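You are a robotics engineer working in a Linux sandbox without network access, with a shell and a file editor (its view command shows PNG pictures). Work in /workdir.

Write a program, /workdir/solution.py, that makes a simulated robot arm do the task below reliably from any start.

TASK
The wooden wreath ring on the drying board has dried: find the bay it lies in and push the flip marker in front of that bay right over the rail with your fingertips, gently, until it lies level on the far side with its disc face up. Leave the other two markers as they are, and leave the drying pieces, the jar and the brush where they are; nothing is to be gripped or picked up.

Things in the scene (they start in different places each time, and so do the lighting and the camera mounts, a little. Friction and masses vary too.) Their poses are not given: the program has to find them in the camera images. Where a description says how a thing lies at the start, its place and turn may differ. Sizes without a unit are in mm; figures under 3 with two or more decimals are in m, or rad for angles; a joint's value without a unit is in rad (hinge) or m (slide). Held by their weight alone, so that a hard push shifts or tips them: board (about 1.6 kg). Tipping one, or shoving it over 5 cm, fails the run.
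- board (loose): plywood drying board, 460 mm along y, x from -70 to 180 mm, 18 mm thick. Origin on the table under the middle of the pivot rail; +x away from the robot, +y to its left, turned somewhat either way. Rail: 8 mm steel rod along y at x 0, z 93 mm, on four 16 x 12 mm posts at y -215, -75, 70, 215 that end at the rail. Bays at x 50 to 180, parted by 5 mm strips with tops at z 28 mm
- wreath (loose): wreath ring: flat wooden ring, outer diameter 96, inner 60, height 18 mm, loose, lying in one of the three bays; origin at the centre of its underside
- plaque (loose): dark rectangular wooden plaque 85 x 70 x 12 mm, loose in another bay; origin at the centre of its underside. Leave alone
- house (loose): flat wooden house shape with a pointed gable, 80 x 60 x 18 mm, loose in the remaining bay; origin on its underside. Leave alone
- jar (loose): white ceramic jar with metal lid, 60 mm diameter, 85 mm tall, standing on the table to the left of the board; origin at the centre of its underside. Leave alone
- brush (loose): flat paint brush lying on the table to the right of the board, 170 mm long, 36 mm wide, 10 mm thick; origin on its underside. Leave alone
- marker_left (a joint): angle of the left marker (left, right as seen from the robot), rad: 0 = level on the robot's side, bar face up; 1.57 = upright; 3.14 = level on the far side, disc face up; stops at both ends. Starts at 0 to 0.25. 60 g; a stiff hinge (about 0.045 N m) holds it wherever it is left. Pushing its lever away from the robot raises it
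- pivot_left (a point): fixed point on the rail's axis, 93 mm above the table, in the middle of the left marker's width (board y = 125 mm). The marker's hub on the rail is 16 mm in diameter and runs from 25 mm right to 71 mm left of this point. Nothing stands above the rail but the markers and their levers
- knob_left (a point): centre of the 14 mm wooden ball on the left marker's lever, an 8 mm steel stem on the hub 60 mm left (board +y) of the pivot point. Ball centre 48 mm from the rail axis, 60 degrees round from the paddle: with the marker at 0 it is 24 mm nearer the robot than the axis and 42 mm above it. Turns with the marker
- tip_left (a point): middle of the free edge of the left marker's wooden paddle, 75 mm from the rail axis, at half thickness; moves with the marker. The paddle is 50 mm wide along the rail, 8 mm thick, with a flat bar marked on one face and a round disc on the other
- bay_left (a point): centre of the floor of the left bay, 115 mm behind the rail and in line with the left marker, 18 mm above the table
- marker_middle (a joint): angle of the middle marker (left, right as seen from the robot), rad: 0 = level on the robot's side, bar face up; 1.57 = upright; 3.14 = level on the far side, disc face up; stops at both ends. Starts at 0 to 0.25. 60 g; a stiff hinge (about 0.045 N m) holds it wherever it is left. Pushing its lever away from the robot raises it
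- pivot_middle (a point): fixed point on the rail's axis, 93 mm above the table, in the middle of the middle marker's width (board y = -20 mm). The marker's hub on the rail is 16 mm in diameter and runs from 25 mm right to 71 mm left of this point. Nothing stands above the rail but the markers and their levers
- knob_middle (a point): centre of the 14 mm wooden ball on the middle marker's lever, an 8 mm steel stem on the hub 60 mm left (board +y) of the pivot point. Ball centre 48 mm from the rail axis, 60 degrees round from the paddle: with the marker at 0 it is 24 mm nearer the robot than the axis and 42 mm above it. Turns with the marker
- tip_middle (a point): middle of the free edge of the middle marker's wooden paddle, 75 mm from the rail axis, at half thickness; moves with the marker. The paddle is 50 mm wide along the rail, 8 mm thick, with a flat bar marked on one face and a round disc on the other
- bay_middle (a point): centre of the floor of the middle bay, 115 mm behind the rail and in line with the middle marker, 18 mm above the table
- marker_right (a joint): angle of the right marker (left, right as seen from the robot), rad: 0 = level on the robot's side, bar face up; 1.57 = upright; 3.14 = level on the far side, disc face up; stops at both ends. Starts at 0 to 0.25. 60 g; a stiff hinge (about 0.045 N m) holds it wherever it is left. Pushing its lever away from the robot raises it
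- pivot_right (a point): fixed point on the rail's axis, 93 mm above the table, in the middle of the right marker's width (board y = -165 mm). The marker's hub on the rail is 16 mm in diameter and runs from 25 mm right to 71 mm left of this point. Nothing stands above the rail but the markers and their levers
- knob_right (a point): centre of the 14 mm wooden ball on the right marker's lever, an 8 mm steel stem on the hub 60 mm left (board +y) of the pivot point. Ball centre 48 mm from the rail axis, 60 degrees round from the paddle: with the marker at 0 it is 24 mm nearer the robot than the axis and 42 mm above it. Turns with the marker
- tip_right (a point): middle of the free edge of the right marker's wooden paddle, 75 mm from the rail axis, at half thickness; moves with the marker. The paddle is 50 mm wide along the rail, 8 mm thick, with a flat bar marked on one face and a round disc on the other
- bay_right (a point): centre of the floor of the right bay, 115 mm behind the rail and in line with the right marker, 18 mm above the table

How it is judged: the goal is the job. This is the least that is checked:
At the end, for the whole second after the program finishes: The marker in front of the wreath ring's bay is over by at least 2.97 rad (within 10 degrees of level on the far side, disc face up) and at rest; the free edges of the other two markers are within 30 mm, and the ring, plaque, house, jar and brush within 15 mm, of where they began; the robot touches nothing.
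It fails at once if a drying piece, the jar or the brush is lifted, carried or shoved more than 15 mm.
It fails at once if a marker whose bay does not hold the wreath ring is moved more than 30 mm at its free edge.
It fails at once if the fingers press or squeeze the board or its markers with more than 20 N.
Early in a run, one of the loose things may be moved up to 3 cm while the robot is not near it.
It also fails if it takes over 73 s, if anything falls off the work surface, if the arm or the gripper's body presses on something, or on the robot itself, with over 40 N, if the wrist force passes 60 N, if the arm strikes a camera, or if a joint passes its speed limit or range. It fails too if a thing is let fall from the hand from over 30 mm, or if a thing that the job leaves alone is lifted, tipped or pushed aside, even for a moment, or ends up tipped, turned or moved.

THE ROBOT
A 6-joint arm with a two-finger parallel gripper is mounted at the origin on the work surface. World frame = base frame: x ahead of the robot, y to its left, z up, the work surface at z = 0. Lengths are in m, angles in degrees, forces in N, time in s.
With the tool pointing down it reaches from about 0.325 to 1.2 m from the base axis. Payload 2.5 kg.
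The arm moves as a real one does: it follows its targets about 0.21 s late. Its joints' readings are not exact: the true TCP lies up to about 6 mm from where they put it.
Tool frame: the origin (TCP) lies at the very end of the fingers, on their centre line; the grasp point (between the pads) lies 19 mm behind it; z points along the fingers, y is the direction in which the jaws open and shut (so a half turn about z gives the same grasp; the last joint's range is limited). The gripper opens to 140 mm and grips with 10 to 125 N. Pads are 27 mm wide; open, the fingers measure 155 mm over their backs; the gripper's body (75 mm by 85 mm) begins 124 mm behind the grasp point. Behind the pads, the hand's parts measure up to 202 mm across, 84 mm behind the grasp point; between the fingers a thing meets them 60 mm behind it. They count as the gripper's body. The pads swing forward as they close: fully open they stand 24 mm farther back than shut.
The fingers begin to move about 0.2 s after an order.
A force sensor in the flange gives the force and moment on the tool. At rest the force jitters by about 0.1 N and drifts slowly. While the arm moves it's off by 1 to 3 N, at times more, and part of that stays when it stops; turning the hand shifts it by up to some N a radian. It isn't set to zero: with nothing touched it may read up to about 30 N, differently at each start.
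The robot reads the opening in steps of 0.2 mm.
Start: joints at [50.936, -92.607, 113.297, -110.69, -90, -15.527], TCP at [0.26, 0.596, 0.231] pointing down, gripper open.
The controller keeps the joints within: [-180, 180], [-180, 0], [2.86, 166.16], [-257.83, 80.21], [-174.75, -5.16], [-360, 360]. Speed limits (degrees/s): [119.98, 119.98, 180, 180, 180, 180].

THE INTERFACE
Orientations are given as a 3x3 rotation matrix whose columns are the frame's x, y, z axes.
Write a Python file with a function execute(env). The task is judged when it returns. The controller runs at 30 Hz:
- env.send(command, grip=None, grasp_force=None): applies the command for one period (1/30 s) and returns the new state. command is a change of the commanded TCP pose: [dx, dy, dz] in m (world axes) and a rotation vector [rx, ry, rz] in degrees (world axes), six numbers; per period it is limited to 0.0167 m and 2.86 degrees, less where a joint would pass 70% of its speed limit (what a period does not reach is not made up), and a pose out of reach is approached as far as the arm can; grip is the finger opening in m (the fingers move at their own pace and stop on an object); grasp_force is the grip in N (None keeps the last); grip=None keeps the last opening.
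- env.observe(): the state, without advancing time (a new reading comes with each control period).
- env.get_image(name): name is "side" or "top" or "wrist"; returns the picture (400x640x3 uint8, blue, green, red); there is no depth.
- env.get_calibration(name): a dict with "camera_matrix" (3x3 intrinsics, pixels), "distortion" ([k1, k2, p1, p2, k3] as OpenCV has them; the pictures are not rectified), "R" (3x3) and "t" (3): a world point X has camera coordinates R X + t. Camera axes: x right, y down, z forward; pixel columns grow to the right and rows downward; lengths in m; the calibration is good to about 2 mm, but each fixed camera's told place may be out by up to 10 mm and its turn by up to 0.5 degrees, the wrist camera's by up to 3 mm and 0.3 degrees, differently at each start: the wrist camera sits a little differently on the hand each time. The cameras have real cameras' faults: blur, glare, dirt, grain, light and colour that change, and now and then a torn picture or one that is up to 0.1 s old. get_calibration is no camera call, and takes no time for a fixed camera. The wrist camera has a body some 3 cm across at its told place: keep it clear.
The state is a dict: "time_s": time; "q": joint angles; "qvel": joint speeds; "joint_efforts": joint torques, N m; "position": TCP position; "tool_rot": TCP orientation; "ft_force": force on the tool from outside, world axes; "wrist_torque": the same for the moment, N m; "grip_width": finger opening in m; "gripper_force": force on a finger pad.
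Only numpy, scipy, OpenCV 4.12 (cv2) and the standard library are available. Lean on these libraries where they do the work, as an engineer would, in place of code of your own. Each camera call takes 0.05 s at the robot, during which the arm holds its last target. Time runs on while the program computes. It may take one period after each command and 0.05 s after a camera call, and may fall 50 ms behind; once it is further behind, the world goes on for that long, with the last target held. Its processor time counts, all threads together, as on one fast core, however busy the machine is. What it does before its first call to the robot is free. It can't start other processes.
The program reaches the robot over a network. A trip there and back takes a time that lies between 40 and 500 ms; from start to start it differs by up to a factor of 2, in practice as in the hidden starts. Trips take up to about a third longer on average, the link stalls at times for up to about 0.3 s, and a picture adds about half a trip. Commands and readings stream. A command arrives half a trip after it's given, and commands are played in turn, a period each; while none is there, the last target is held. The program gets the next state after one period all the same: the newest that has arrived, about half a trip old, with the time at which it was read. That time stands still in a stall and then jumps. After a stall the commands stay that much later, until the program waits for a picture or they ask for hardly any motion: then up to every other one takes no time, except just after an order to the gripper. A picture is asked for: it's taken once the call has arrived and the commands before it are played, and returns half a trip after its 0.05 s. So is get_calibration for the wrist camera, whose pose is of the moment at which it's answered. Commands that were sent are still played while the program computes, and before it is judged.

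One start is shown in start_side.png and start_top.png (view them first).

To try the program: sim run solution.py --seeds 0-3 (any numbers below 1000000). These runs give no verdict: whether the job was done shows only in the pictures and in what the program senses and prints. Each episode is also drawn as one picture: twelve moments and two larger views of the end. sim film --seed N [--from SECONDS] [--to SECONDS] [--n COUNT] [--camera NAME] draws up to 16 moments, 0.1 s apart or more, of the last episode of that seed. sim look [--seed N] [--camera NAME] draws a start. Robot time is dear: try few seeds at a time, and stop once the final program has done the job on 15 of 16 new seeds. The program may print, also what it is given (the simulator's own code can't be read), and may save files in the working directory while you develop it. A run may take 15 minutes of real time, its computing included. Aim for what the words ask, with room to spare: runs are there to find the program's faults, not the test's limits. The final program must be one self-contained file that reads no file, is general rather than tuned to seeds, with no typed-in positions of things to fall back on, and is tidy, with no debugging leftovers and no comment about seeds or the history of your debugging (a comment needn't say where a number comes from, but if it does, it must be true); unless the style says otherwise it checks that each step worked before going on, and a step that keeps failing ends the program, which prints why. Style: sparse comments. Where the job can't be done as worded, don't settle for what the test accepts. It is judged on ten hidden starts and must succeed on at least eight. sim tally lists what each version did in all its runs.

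View /workdir/start_side.png

View /workdir/start_top.png

```bash
cd /workdir; ls -la; sim --help; sim run --help; sim look --help; sim film --help; nproc; python3 -c "import numpy,scipy,cv2;print(numpy.__version__,scipy.__version__,cv2.__version__)"
```

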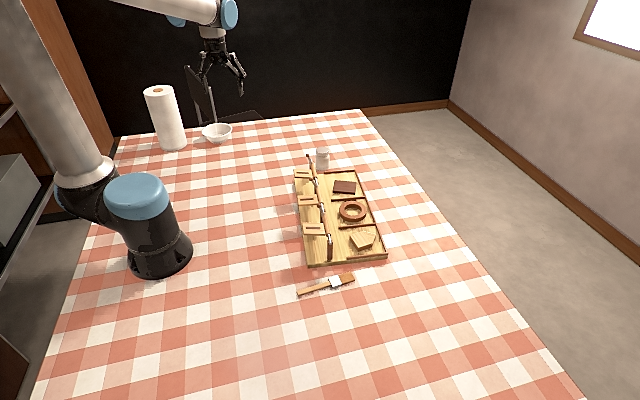

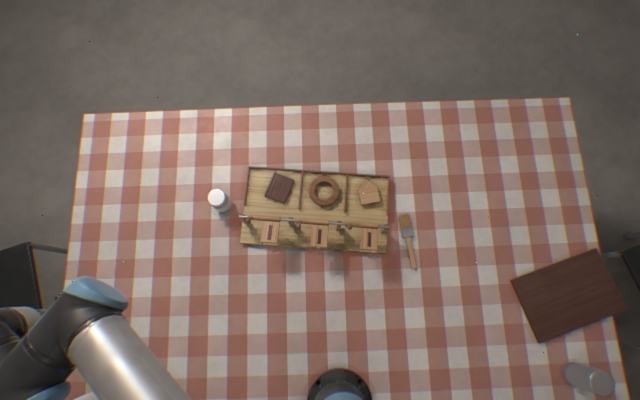

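```text
total 616
drwxr-xr-x  3 agent agent   4096 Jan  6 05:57 .
drwxr-xr-x 23 root  root    4096 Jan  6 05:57 ..
drwxr-xr-x  2 agent agent   4096 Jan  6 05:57 pics
-rw-r--r--  1 agent agent 375260 Jan  1  1970 start_side.png
-rw-r--r--  1 agent agent 239593 Jan  1  1970 start_top.png
usage: sim [-h] {run,look,film,tally} ...

positional arguments:
  {run,look,film,tally}

options:
  -h, --help            show this help message and exit
usage: sim run [-h] [--seeds SEEDS] [--film] program

positional arguments:
  program

options:
  -h, --help     show this help message and exit
  --seeds SEEDS
  --film
usage: sim look [-h] [--seed SEED] [--camera CAMERA]

options:
  -h, --help       show this help message and exit
  --seed SEED
  --camera CAMERA
usage: sim film [-h] [--seed SEED] [--from START] [--to STOP] [--n N]
                [--camera CAMERA]

options:
  -h, --help       show this help message and exit
  --seed SEED
  --from START
  --to STOP
  --n N
  --camera CAMERA
4
2.3.5 1.16.1 4.12.0
```

```bash
cd /workdir; for s in 0 1 2 3 4 5; do sim look --seed $s --camera top; done; sim look --seed 0 --camera wrist; sim look --seed 1; ls pics
```

```text
picture: /workdir/pics/look_1.png
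picture: /workdir/pics/look_2.png
picture: /workdir/pics/look_3.png
picture: /workdir/pics/look_4.png
picture: /workdir/pics/look_5.png
picture: /workdir/pics/look_6.png
picture: /workdir/pics/look_7.png
picture: /workdir/pics/look_8.png
look_1.png
look_2.png
look_3.png
look_4.png
look_5.png
look_6.png
look_7.png
look_8.png
```

```bash
cd /workdir; python3 -c "
import cv2,numpy as np
I=[cv2.imread(f'pics/look_{i}.png') for i in range(1,9)]
print([i.shape for i in I])
I=[cv2.resize(i,(640,400)) for i in I]
cv2.imwrite('m.png',np.vstack([np.hstack(I[i:i+2]) for i in (0,2,4,6)]))"
```

View /workdir/m.png

```text
[(400, 640, 3), (400, 640, 3), (400, 640, 3), (400, 640, 3), (400, 640, 3), (400, 640, 3), (400, 640, 3), (400, 640, 3)]
```

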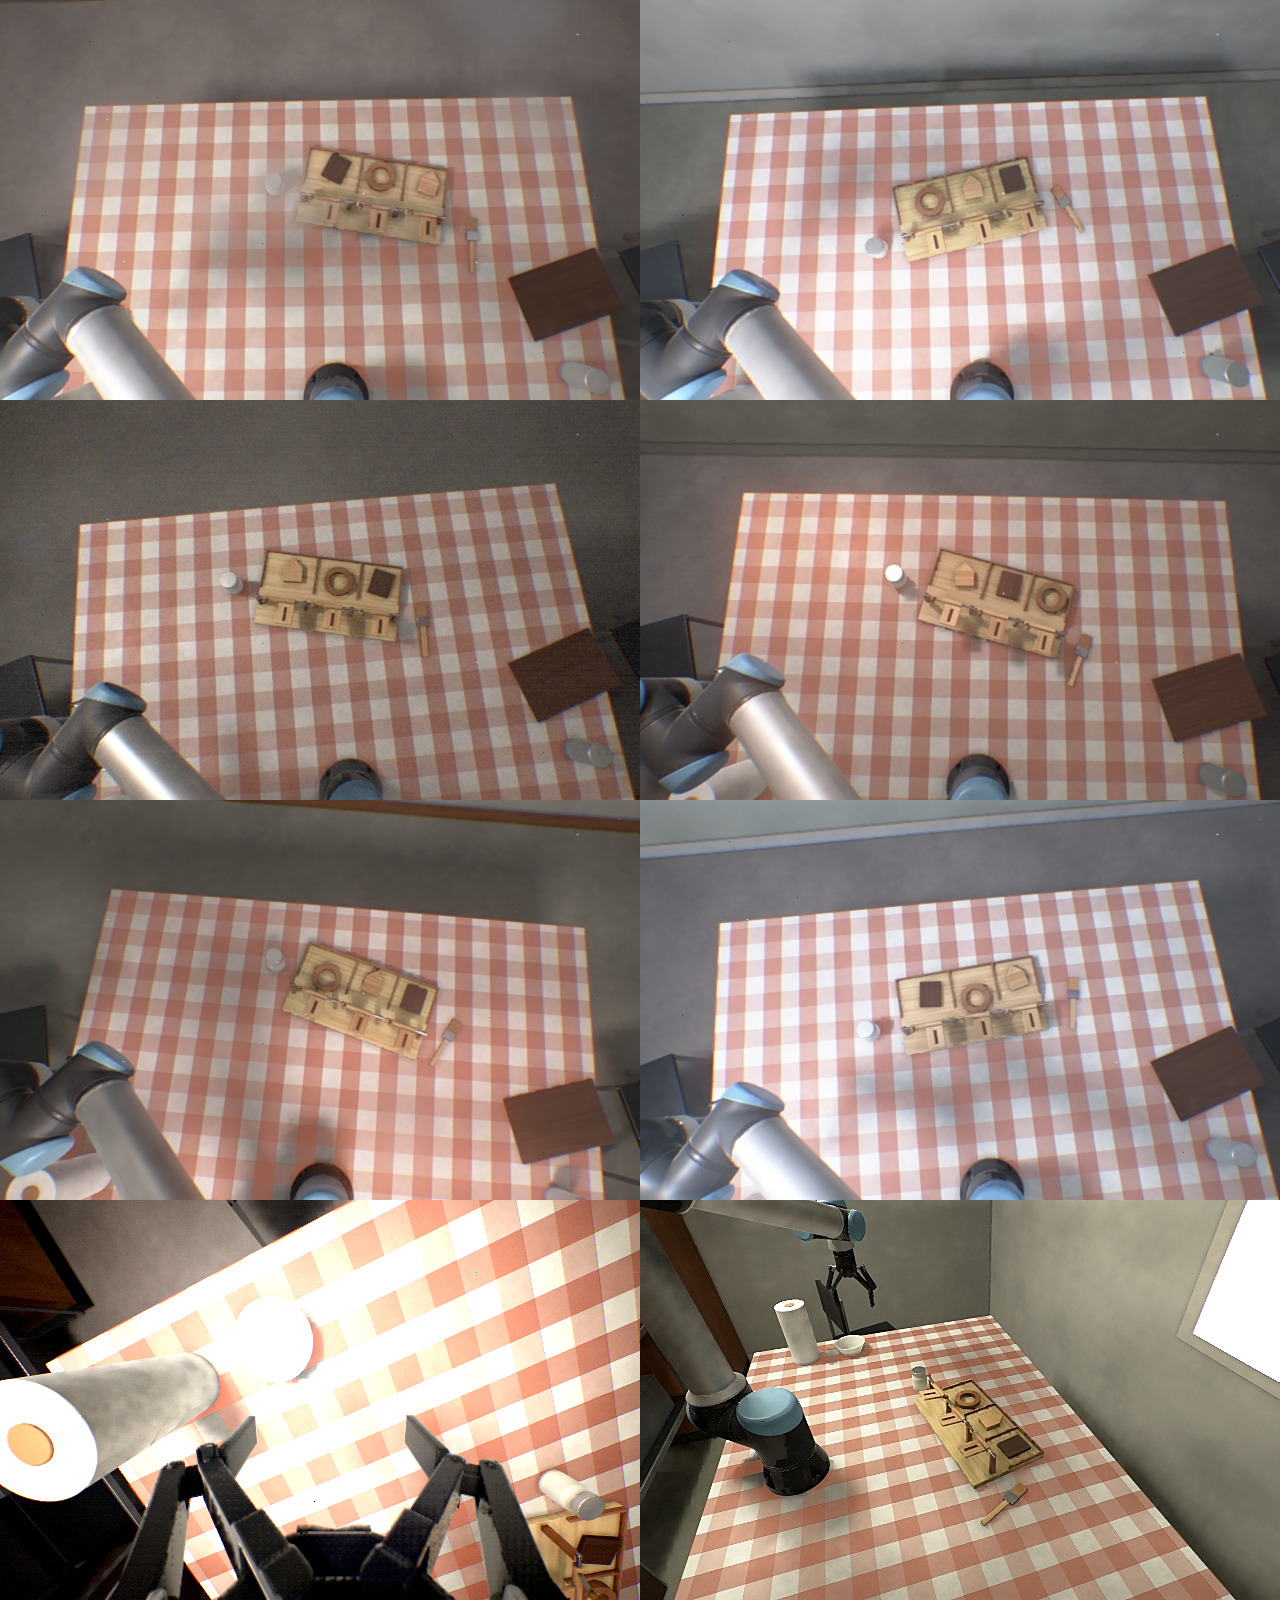

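```bash
cd /workdir; mkdir -p d; cat > probe.py <<'E'
import numpy as np, cv2, pickle, time
from scipy.spatial.transform import Rotation as Rot
np.set_printoptions(precision=4,suppress=True)
def execute(env):
    s=env.observe(); print(s)
    out=[]
    def snap(n):
        im=env.get_image(n); c=env.get_calibration(n); s=env.observe()
        out.append((n,im,c,s))
    for n in('top','side','wrist'): snap(n); print(out[-1][2], env.observe()['time_s'])
    P=np.array(s['position']);R=np.array(s['tool_rot'])
    c=out[-1][2]; Rc=np.array(c['R']); C=-Rc.T@np.array(c['t'])
    print('cam in tool',R.T@(C-P),R.T@Rc.T)
    def go(p,Rn,T):
        nonlocal P,R
        rv=Rot.from_matrix(Rn@R.T).as_rotvec(degrees=True); d=np.array(p)-P; n=int(T*30)
        u=np.diff(0.5-0.5*np.cos(np.linspace(0,np.pi,n+1)))
        for k in u: env.send(np.r_[d*k,rv*k],grip=0.0)
        P=np.array(p,float);R=Rn
        for k in range(25): s=env.send(np.zeros(6))
        print(s['time_s'],s['position'],P,s['q'],s['ft_force'],s['grip_width'])
    def down(yaw):
        a=np.radians(yaw); x=np.array([np.cos(a),np.sin(a),0]); z=np.array([0,0,-1.]); return np.c_[x,np.cross(z,x),z]
    y0=np.degrees(np.arctan2(R[1,0],R[0,0])); print('yaw',y0)
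    y1=round(y0/180)*180
    go([0.55,-0.05,0.33],down(y1),3.5); snap('wrist');snap('side');snap('top')
    y2=y1+(90 if y0>y1 else -90)
    go([0.55,-0.05,0.33],down(y2),2); snap('wrist');snap('side')
    go([0.55,-0.05,0.22],down(y2),1); snap('wrist');snap('side')
    pickle.dump(out,open('d/p0.pkl','wb'))
E
sim run probe.py --seeds 0
python3 -c "
import pickle,cv2,numpy as np
o=pickle.load(open('d/p0.pkl','rb'));I=[x[1] for x in o[3:]]+[o[0][1]]
cv2.imwrite('m.png',np.vstack([np.hstack(I[i:i+2]) for i in (0,2,4,6)]))"
```

View /workdir/m.png

```text
seed 0: ran (11.67 s)
  peaks (forces smoothed over 0.04 s; joint_speed as a share of its limit): {'wrist_N': 0.74, 'joint_speed': 0.38}
  printed:
    {'time_s': 0.0, 'q': array([  50.9356,  -92.6074,  113.2974, -110.6896,  -90.0003,  -15.5282]), 'qvel': array([ 0.1066, -0.0556, -0.1974, -0.062 , -0.1363,  0.0017]), 'joint_efforts': array([  0.0138, -40.4436, -44.7489,  -4.2969,  -0.0145,   0.0081]), 'position': array([0.2596, 0.5959, 0.2312]), 'tool_rot': array([[ 0.3993,  0.9168, -0.    ],
           [ 0.9168, -0.3993, -0.    ],
           [-0.    ,  0.    , -1.    ]]), 'ft_force': array([  6.6297,  12.2062, -20.4112]), 'wrist_torque': array([ 0.29  , -0.3742, -0.1285]), 'gripper_force': 0.0, 'grip_width': 0.14012}
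    {'camera_matrix': array([[390.7 ,   0.  , 324.14],
           [  0.  , 390.15, 202.49],
           [  0.  ,   0.  ,   1.  ]]), 'distortion': array([-0.0551,  0.0623, -0.0006,  0.0009, -0.0206]), 'R': array([[-0.027 , -0.9996, -0.0026],
           [-0.9751,  0.027 , -0.2199],
           [ 0.2199, -0.0034, -0.9755]]), 't': array([0.0374, 0.5767, 1.1386])} 0.0917
    {'camera_matrix': array([[359.5   ,   0.    , 327.5389],
           [  0.    , 359.1111, 200.    ],
           [  0.    ,   0.    ,   1.    ]]), 'distortion': array([-0.0546,  0.0641,  0.0003, -0.    , -0.0207]), 'R': array([[ 0.9602, -0.2791,  0.0037],
           [-0.1666, -0.5838, -0.7946],
           [ 0.224 ,  0.7624, -0.6071]]), 't': array([-0.5371,  0.1903,  1.0995])} 0.2083
    {'camera_matrix': array([[226.1   ,   0.    , 328.8667],
           [  0.    , 241.3333, 191.3667],
           [  0.    ,   0.    ,   1.    ]]), 'distortion': array([0., 0., 0., 0., 0.]), 'R': array([[ 0.9159, -0.4013, -0.    ],
           [-0.3886, -0.887 ,  0.2493],
           [-0.1001, -0.2283, -0.9684]]), 't': array([0.0005, 0.5977, 0.6235])} 0.4083
    cam in tool [ 0.0842  0.0011 -0.2236] [[-0.0021 -0.9684 -0.2493]
     [ 1.     -0.0021 -0.0006]
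     [ 0.     -0.2493  0.9684]]
    yaw 66.4637156271857
    4.7417 [ 0.55 -0.05  0.33] [ 0.55 -0.05  0.33] [ -23.5586 -105.221   113.4853  -98.2655  -89.9997  -23.5581] [ 11.8967   7.1836 -21.2008] 0.0
    7.9667 [ 0.55 -0.05  0.33] [ 0.55 -0.05  0.33] [ -23.5582 -105.2196  113.4846  -98.2645  -89.9991 -113.5561] [  4.1217  12.601  -21.2867] 0.0
    10.075 [ 0.55 -0.05  0.22] [ 0.55 -0.05  0.22] [ -23.5587 -102.3302  122.7723 -110.4421  -89.9995 -113.5586] [  2.9914  11.3537 -19.9624] 0.0
seed 0 drawn, picture: /workdir/pics/film_1_0.png
1 run
```

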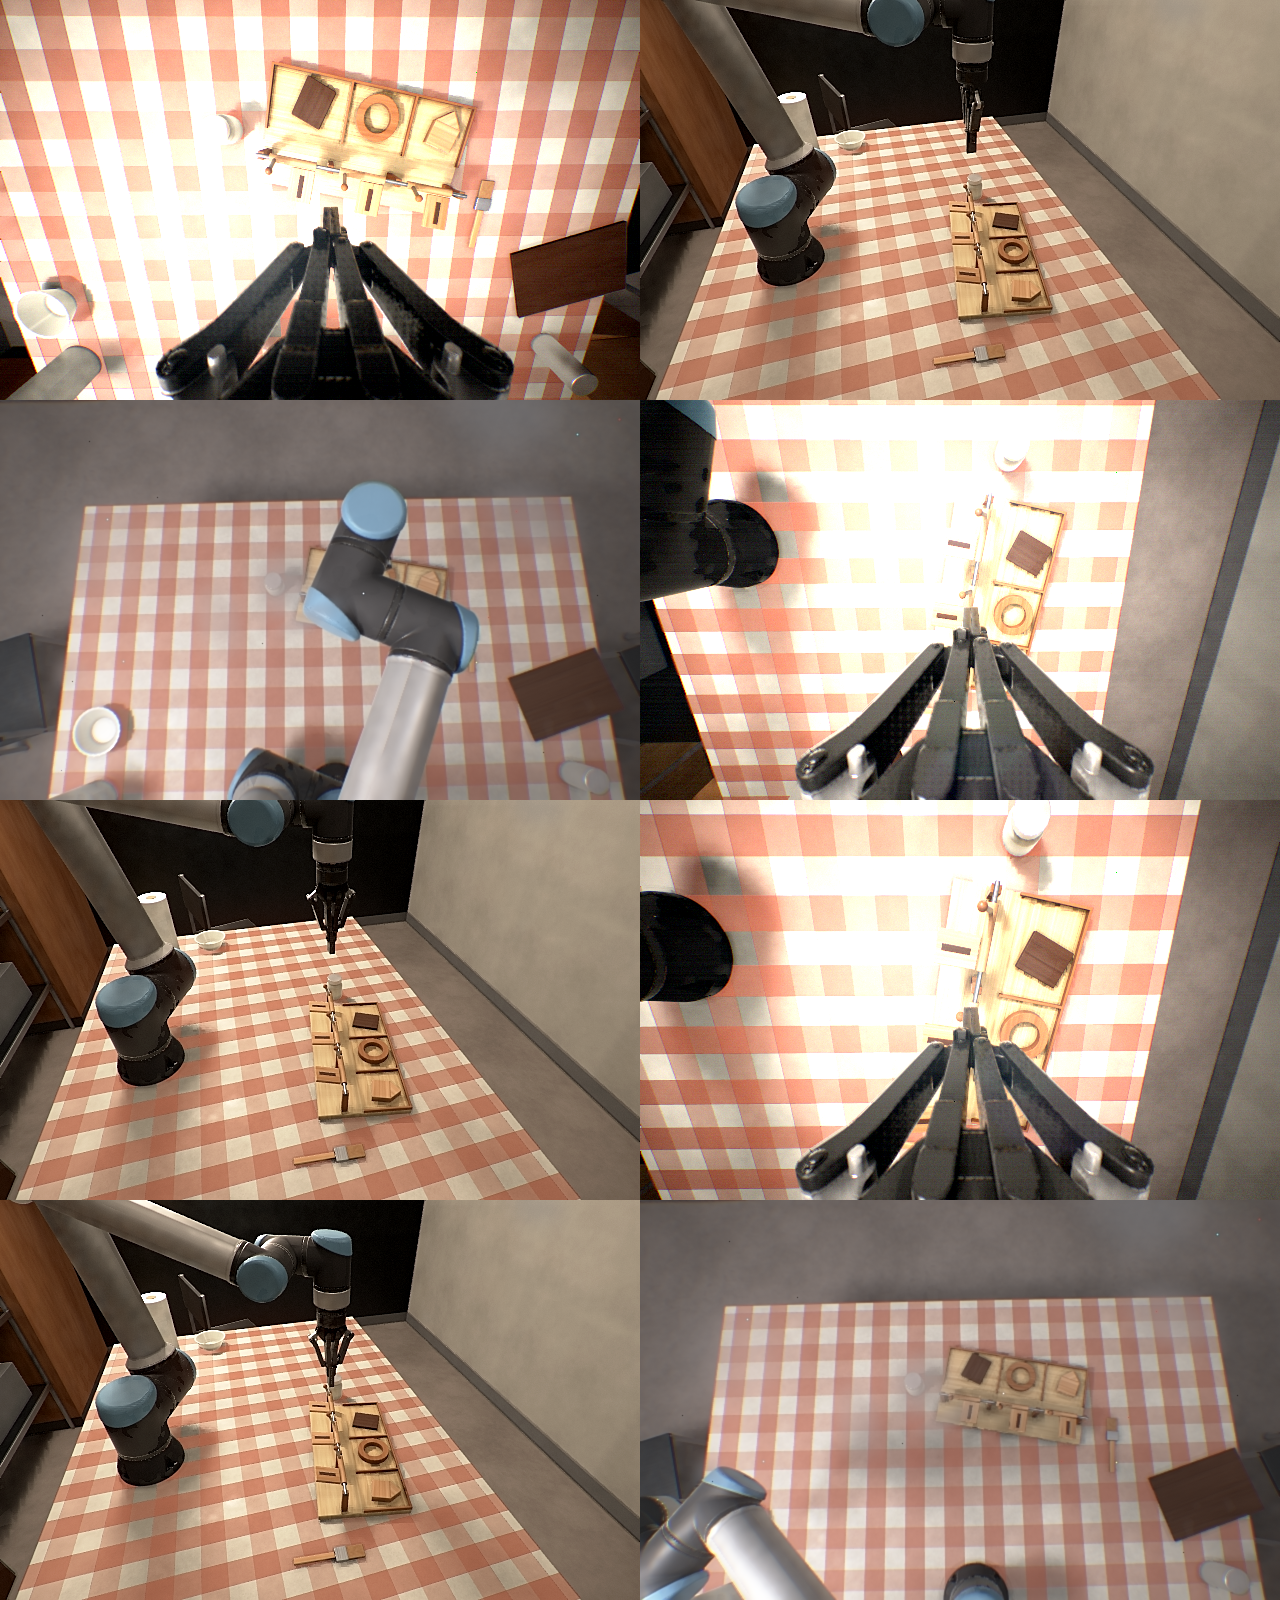

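```bash
cd /workdir; python3 -c "
import pickle,cv2,numpy as np
o=pickle.load(open('d/p0.pkl','rb'))
z=lambda im,x,y,w,h:cv2.resize(im[y:y+h,x:x+w],(800,600),interpolation=cv2.INTER_CUBIC)
I=[z(o[3][1],245,50,260,195),z(o[8][1],220,60,280,210),z(o[9][1],250,170,220,165),z(o[0][1],280,120,190,142)]
cv2.imwrite('m.png',np.vstack([np.hstack(I[i:i+2]) for i in (0,2)]))
print(o[3][2],o[8][2])"
```

View /workdir/m.png

```text
{'camera_matrix': array([[226.1       ,   0.        , 328.86666667],
       [  0.        , 241.33333333, 191.36666667],
       [  0.        ,   0.        ,   1.        ]]), 'distortion': array([0., 0., 0., 0., 0.]), 'R': array([[-2.14210911e-03, -9.99997705e-01, -3.54863628e-05],
       [-9.68423610e-01,  2.06562696e-03,  2.49301916e-01],
       [-2.49301271e-01,  5.68397736e-04, -9.68425812e-01]]), 't': array([-0.04971848,  0.47629184,  0.69422953])} {'camera_matrix': array([[226.1       ,   0.        , 328.86666667],
       [  0.        , 241.33333333, 191.36666667],
       [  0.        ,   0.        ,   1.        ]]), 'distortion': array([0., 0., 0., 0., 0.]), 'R': array([[ 9.99997701e-01, -2.14413079e-03, -3.58590987e-05],
       [-2.06749196e-03, -9.68423640e-01,  2.49301783e-01],
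       [-5.69262429e-04, -2.49301136e-01, -9.68425846e-01]]), 't': array([-0.55101657, -0.07629821,  0.43841031])}
```

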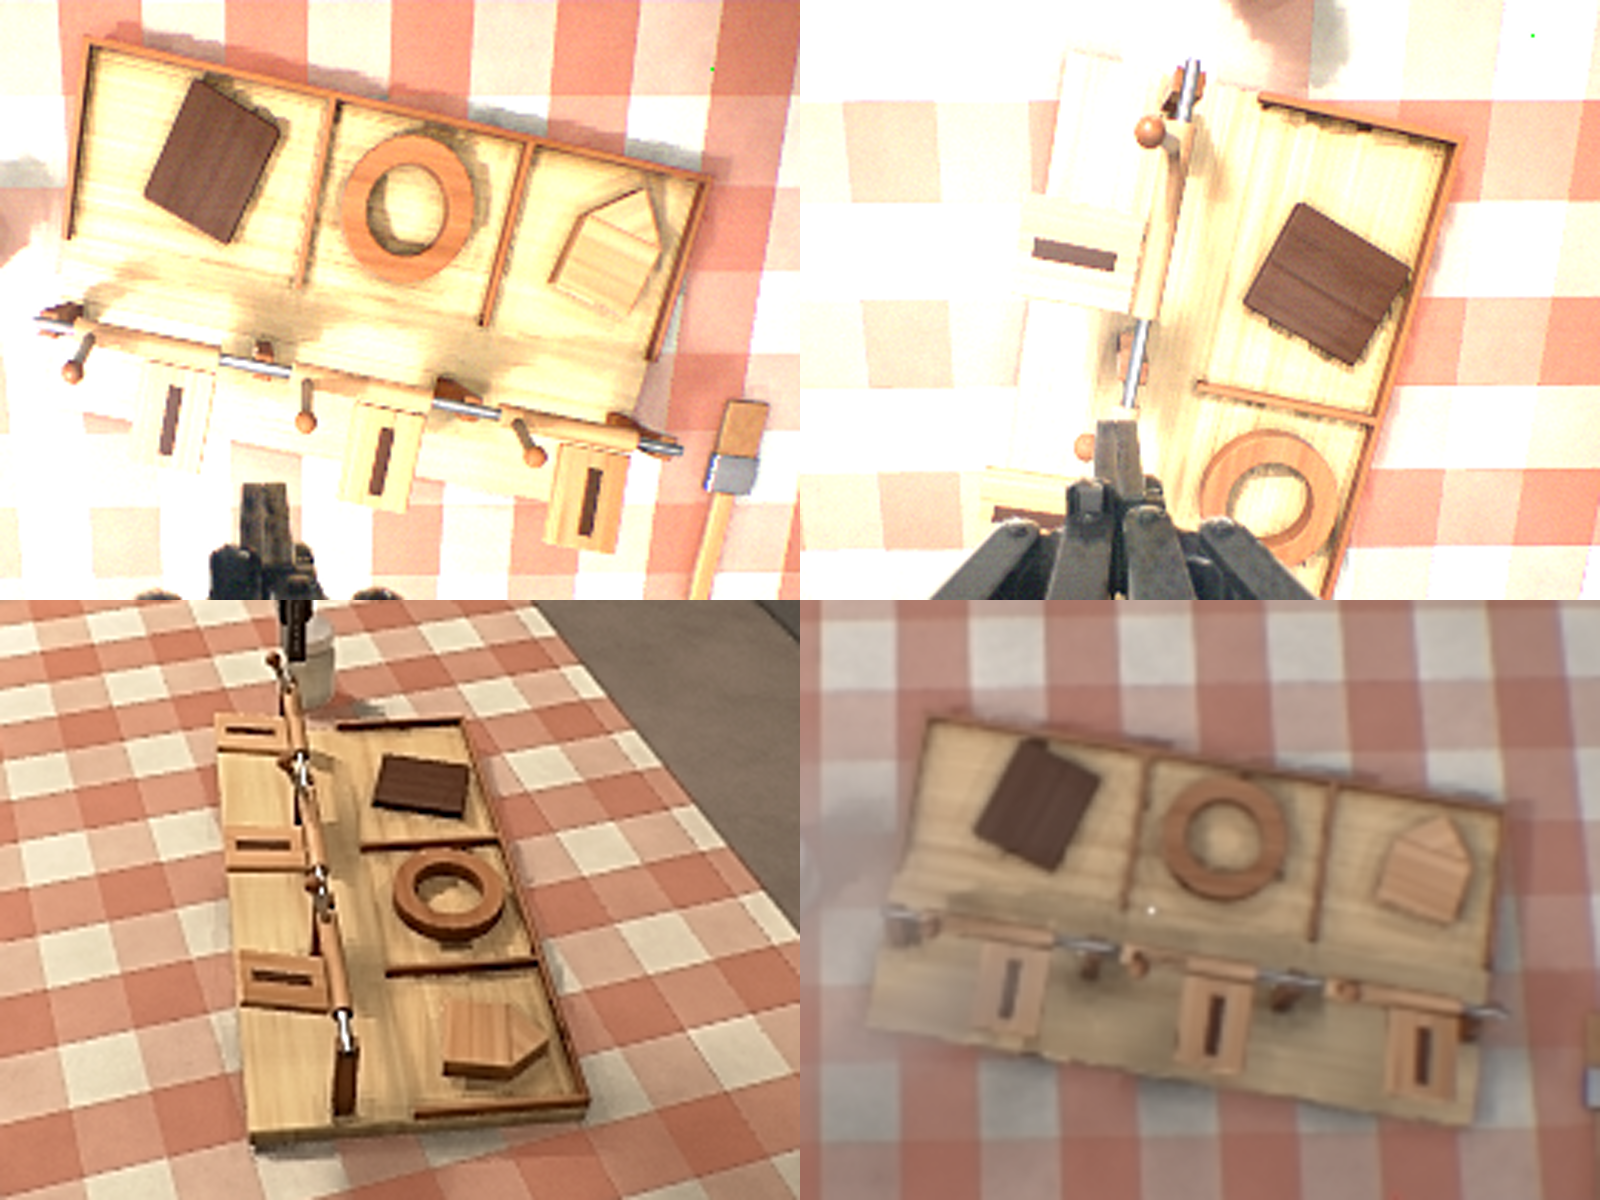

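```bash
cd /workdir; cat > t1.py <<'E'
import pickle,cv2,numpy as np
from scipy.optimize import minimize
from scipy.ndimage import map_coordinates
o=pickle.load(open('d/p0.pkl','rb'))
def proj(c,X):
    return cv2.projectPoints(X.reshape(-1,3),cv2.Rodrigues(c['R'])[0],c['t'],c['camera_matrix'],c['distortion'])[0].reshape(X.shape[:-1]+(2,))
def W(p,X):
    c,s=np.cos(p[2]),np.sin(p[2]); return X@np.array([[c,s,0],[-s,c,0],[0,0,1]])+[p[0],p[1],0]
def rect(im,c,p,z):
    x,y=np.meshgrid(np.arange(200,-100,-.6),np.arange(260,-260,-.6),indexing='ij')
    uv=proj(c,W(p,np.dstack([x,y,x*0+z])/1000)).astype('f4'); r=cv2.remap(im,uv,None,cv2.INTER_CUBIC)
    for X in(180,50,0,-25,-50,-75): cv2.line(r,(0,int((200-X)/.6)),(900,int((200-X)/.6)),(255,0,0),1)
    for Y in(230,-230,52.5,-92.5,125,-20,-165): cv2.line(r,(int((260-Y)/.6),0),(int((260-Y)/.6),900),(0,160,0),1)
    return r
def back(c,u,v,z):
    d=c['R'].T@np.linalg.inv(c['camera_matrix'])@[u,v,1];C=-c['R'].T@c['t'];return C+d*(z-C[2])/d[2]
a=back(o[3][2],245+87/3.077-.4,50+39/3.077-.4,.028);b=back(o[3][2],245+711/3.077-.4,50+176/3.077-.4,.028)
print(a,b,np.linalg.norm(a-b)); d=(a-b)/np.linalg.norm(a-b);yaw=np.arctan2(-d[0],d[1]);m=(a+b)/2
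p=[m[0]-.18*np.cos(yaw),m[1]-.18*np.sin(yaw),yaw];print(p)
I=[rect(o[k][1],o[k][2],p,z) for k,z in[(3,28),(3,97),(8,28),(8,97),(0,28),(1,28)]]
cv2.imwrite('m.png',np.vstack([np.hstack(I[i:i+2]) for i in (0,2,4)]))
E
python3 t1.py
```

View /workdir/m.png

```text
[0.76265591 0.06677838 0.028     ] [ 0.67835339 -0.37437699  0.028     ] 0.4491380374009142
[np.float64(0.5437038443870721), np.float64(-0.12001358320752777), np.float64(-0.1888184242736026)]
```

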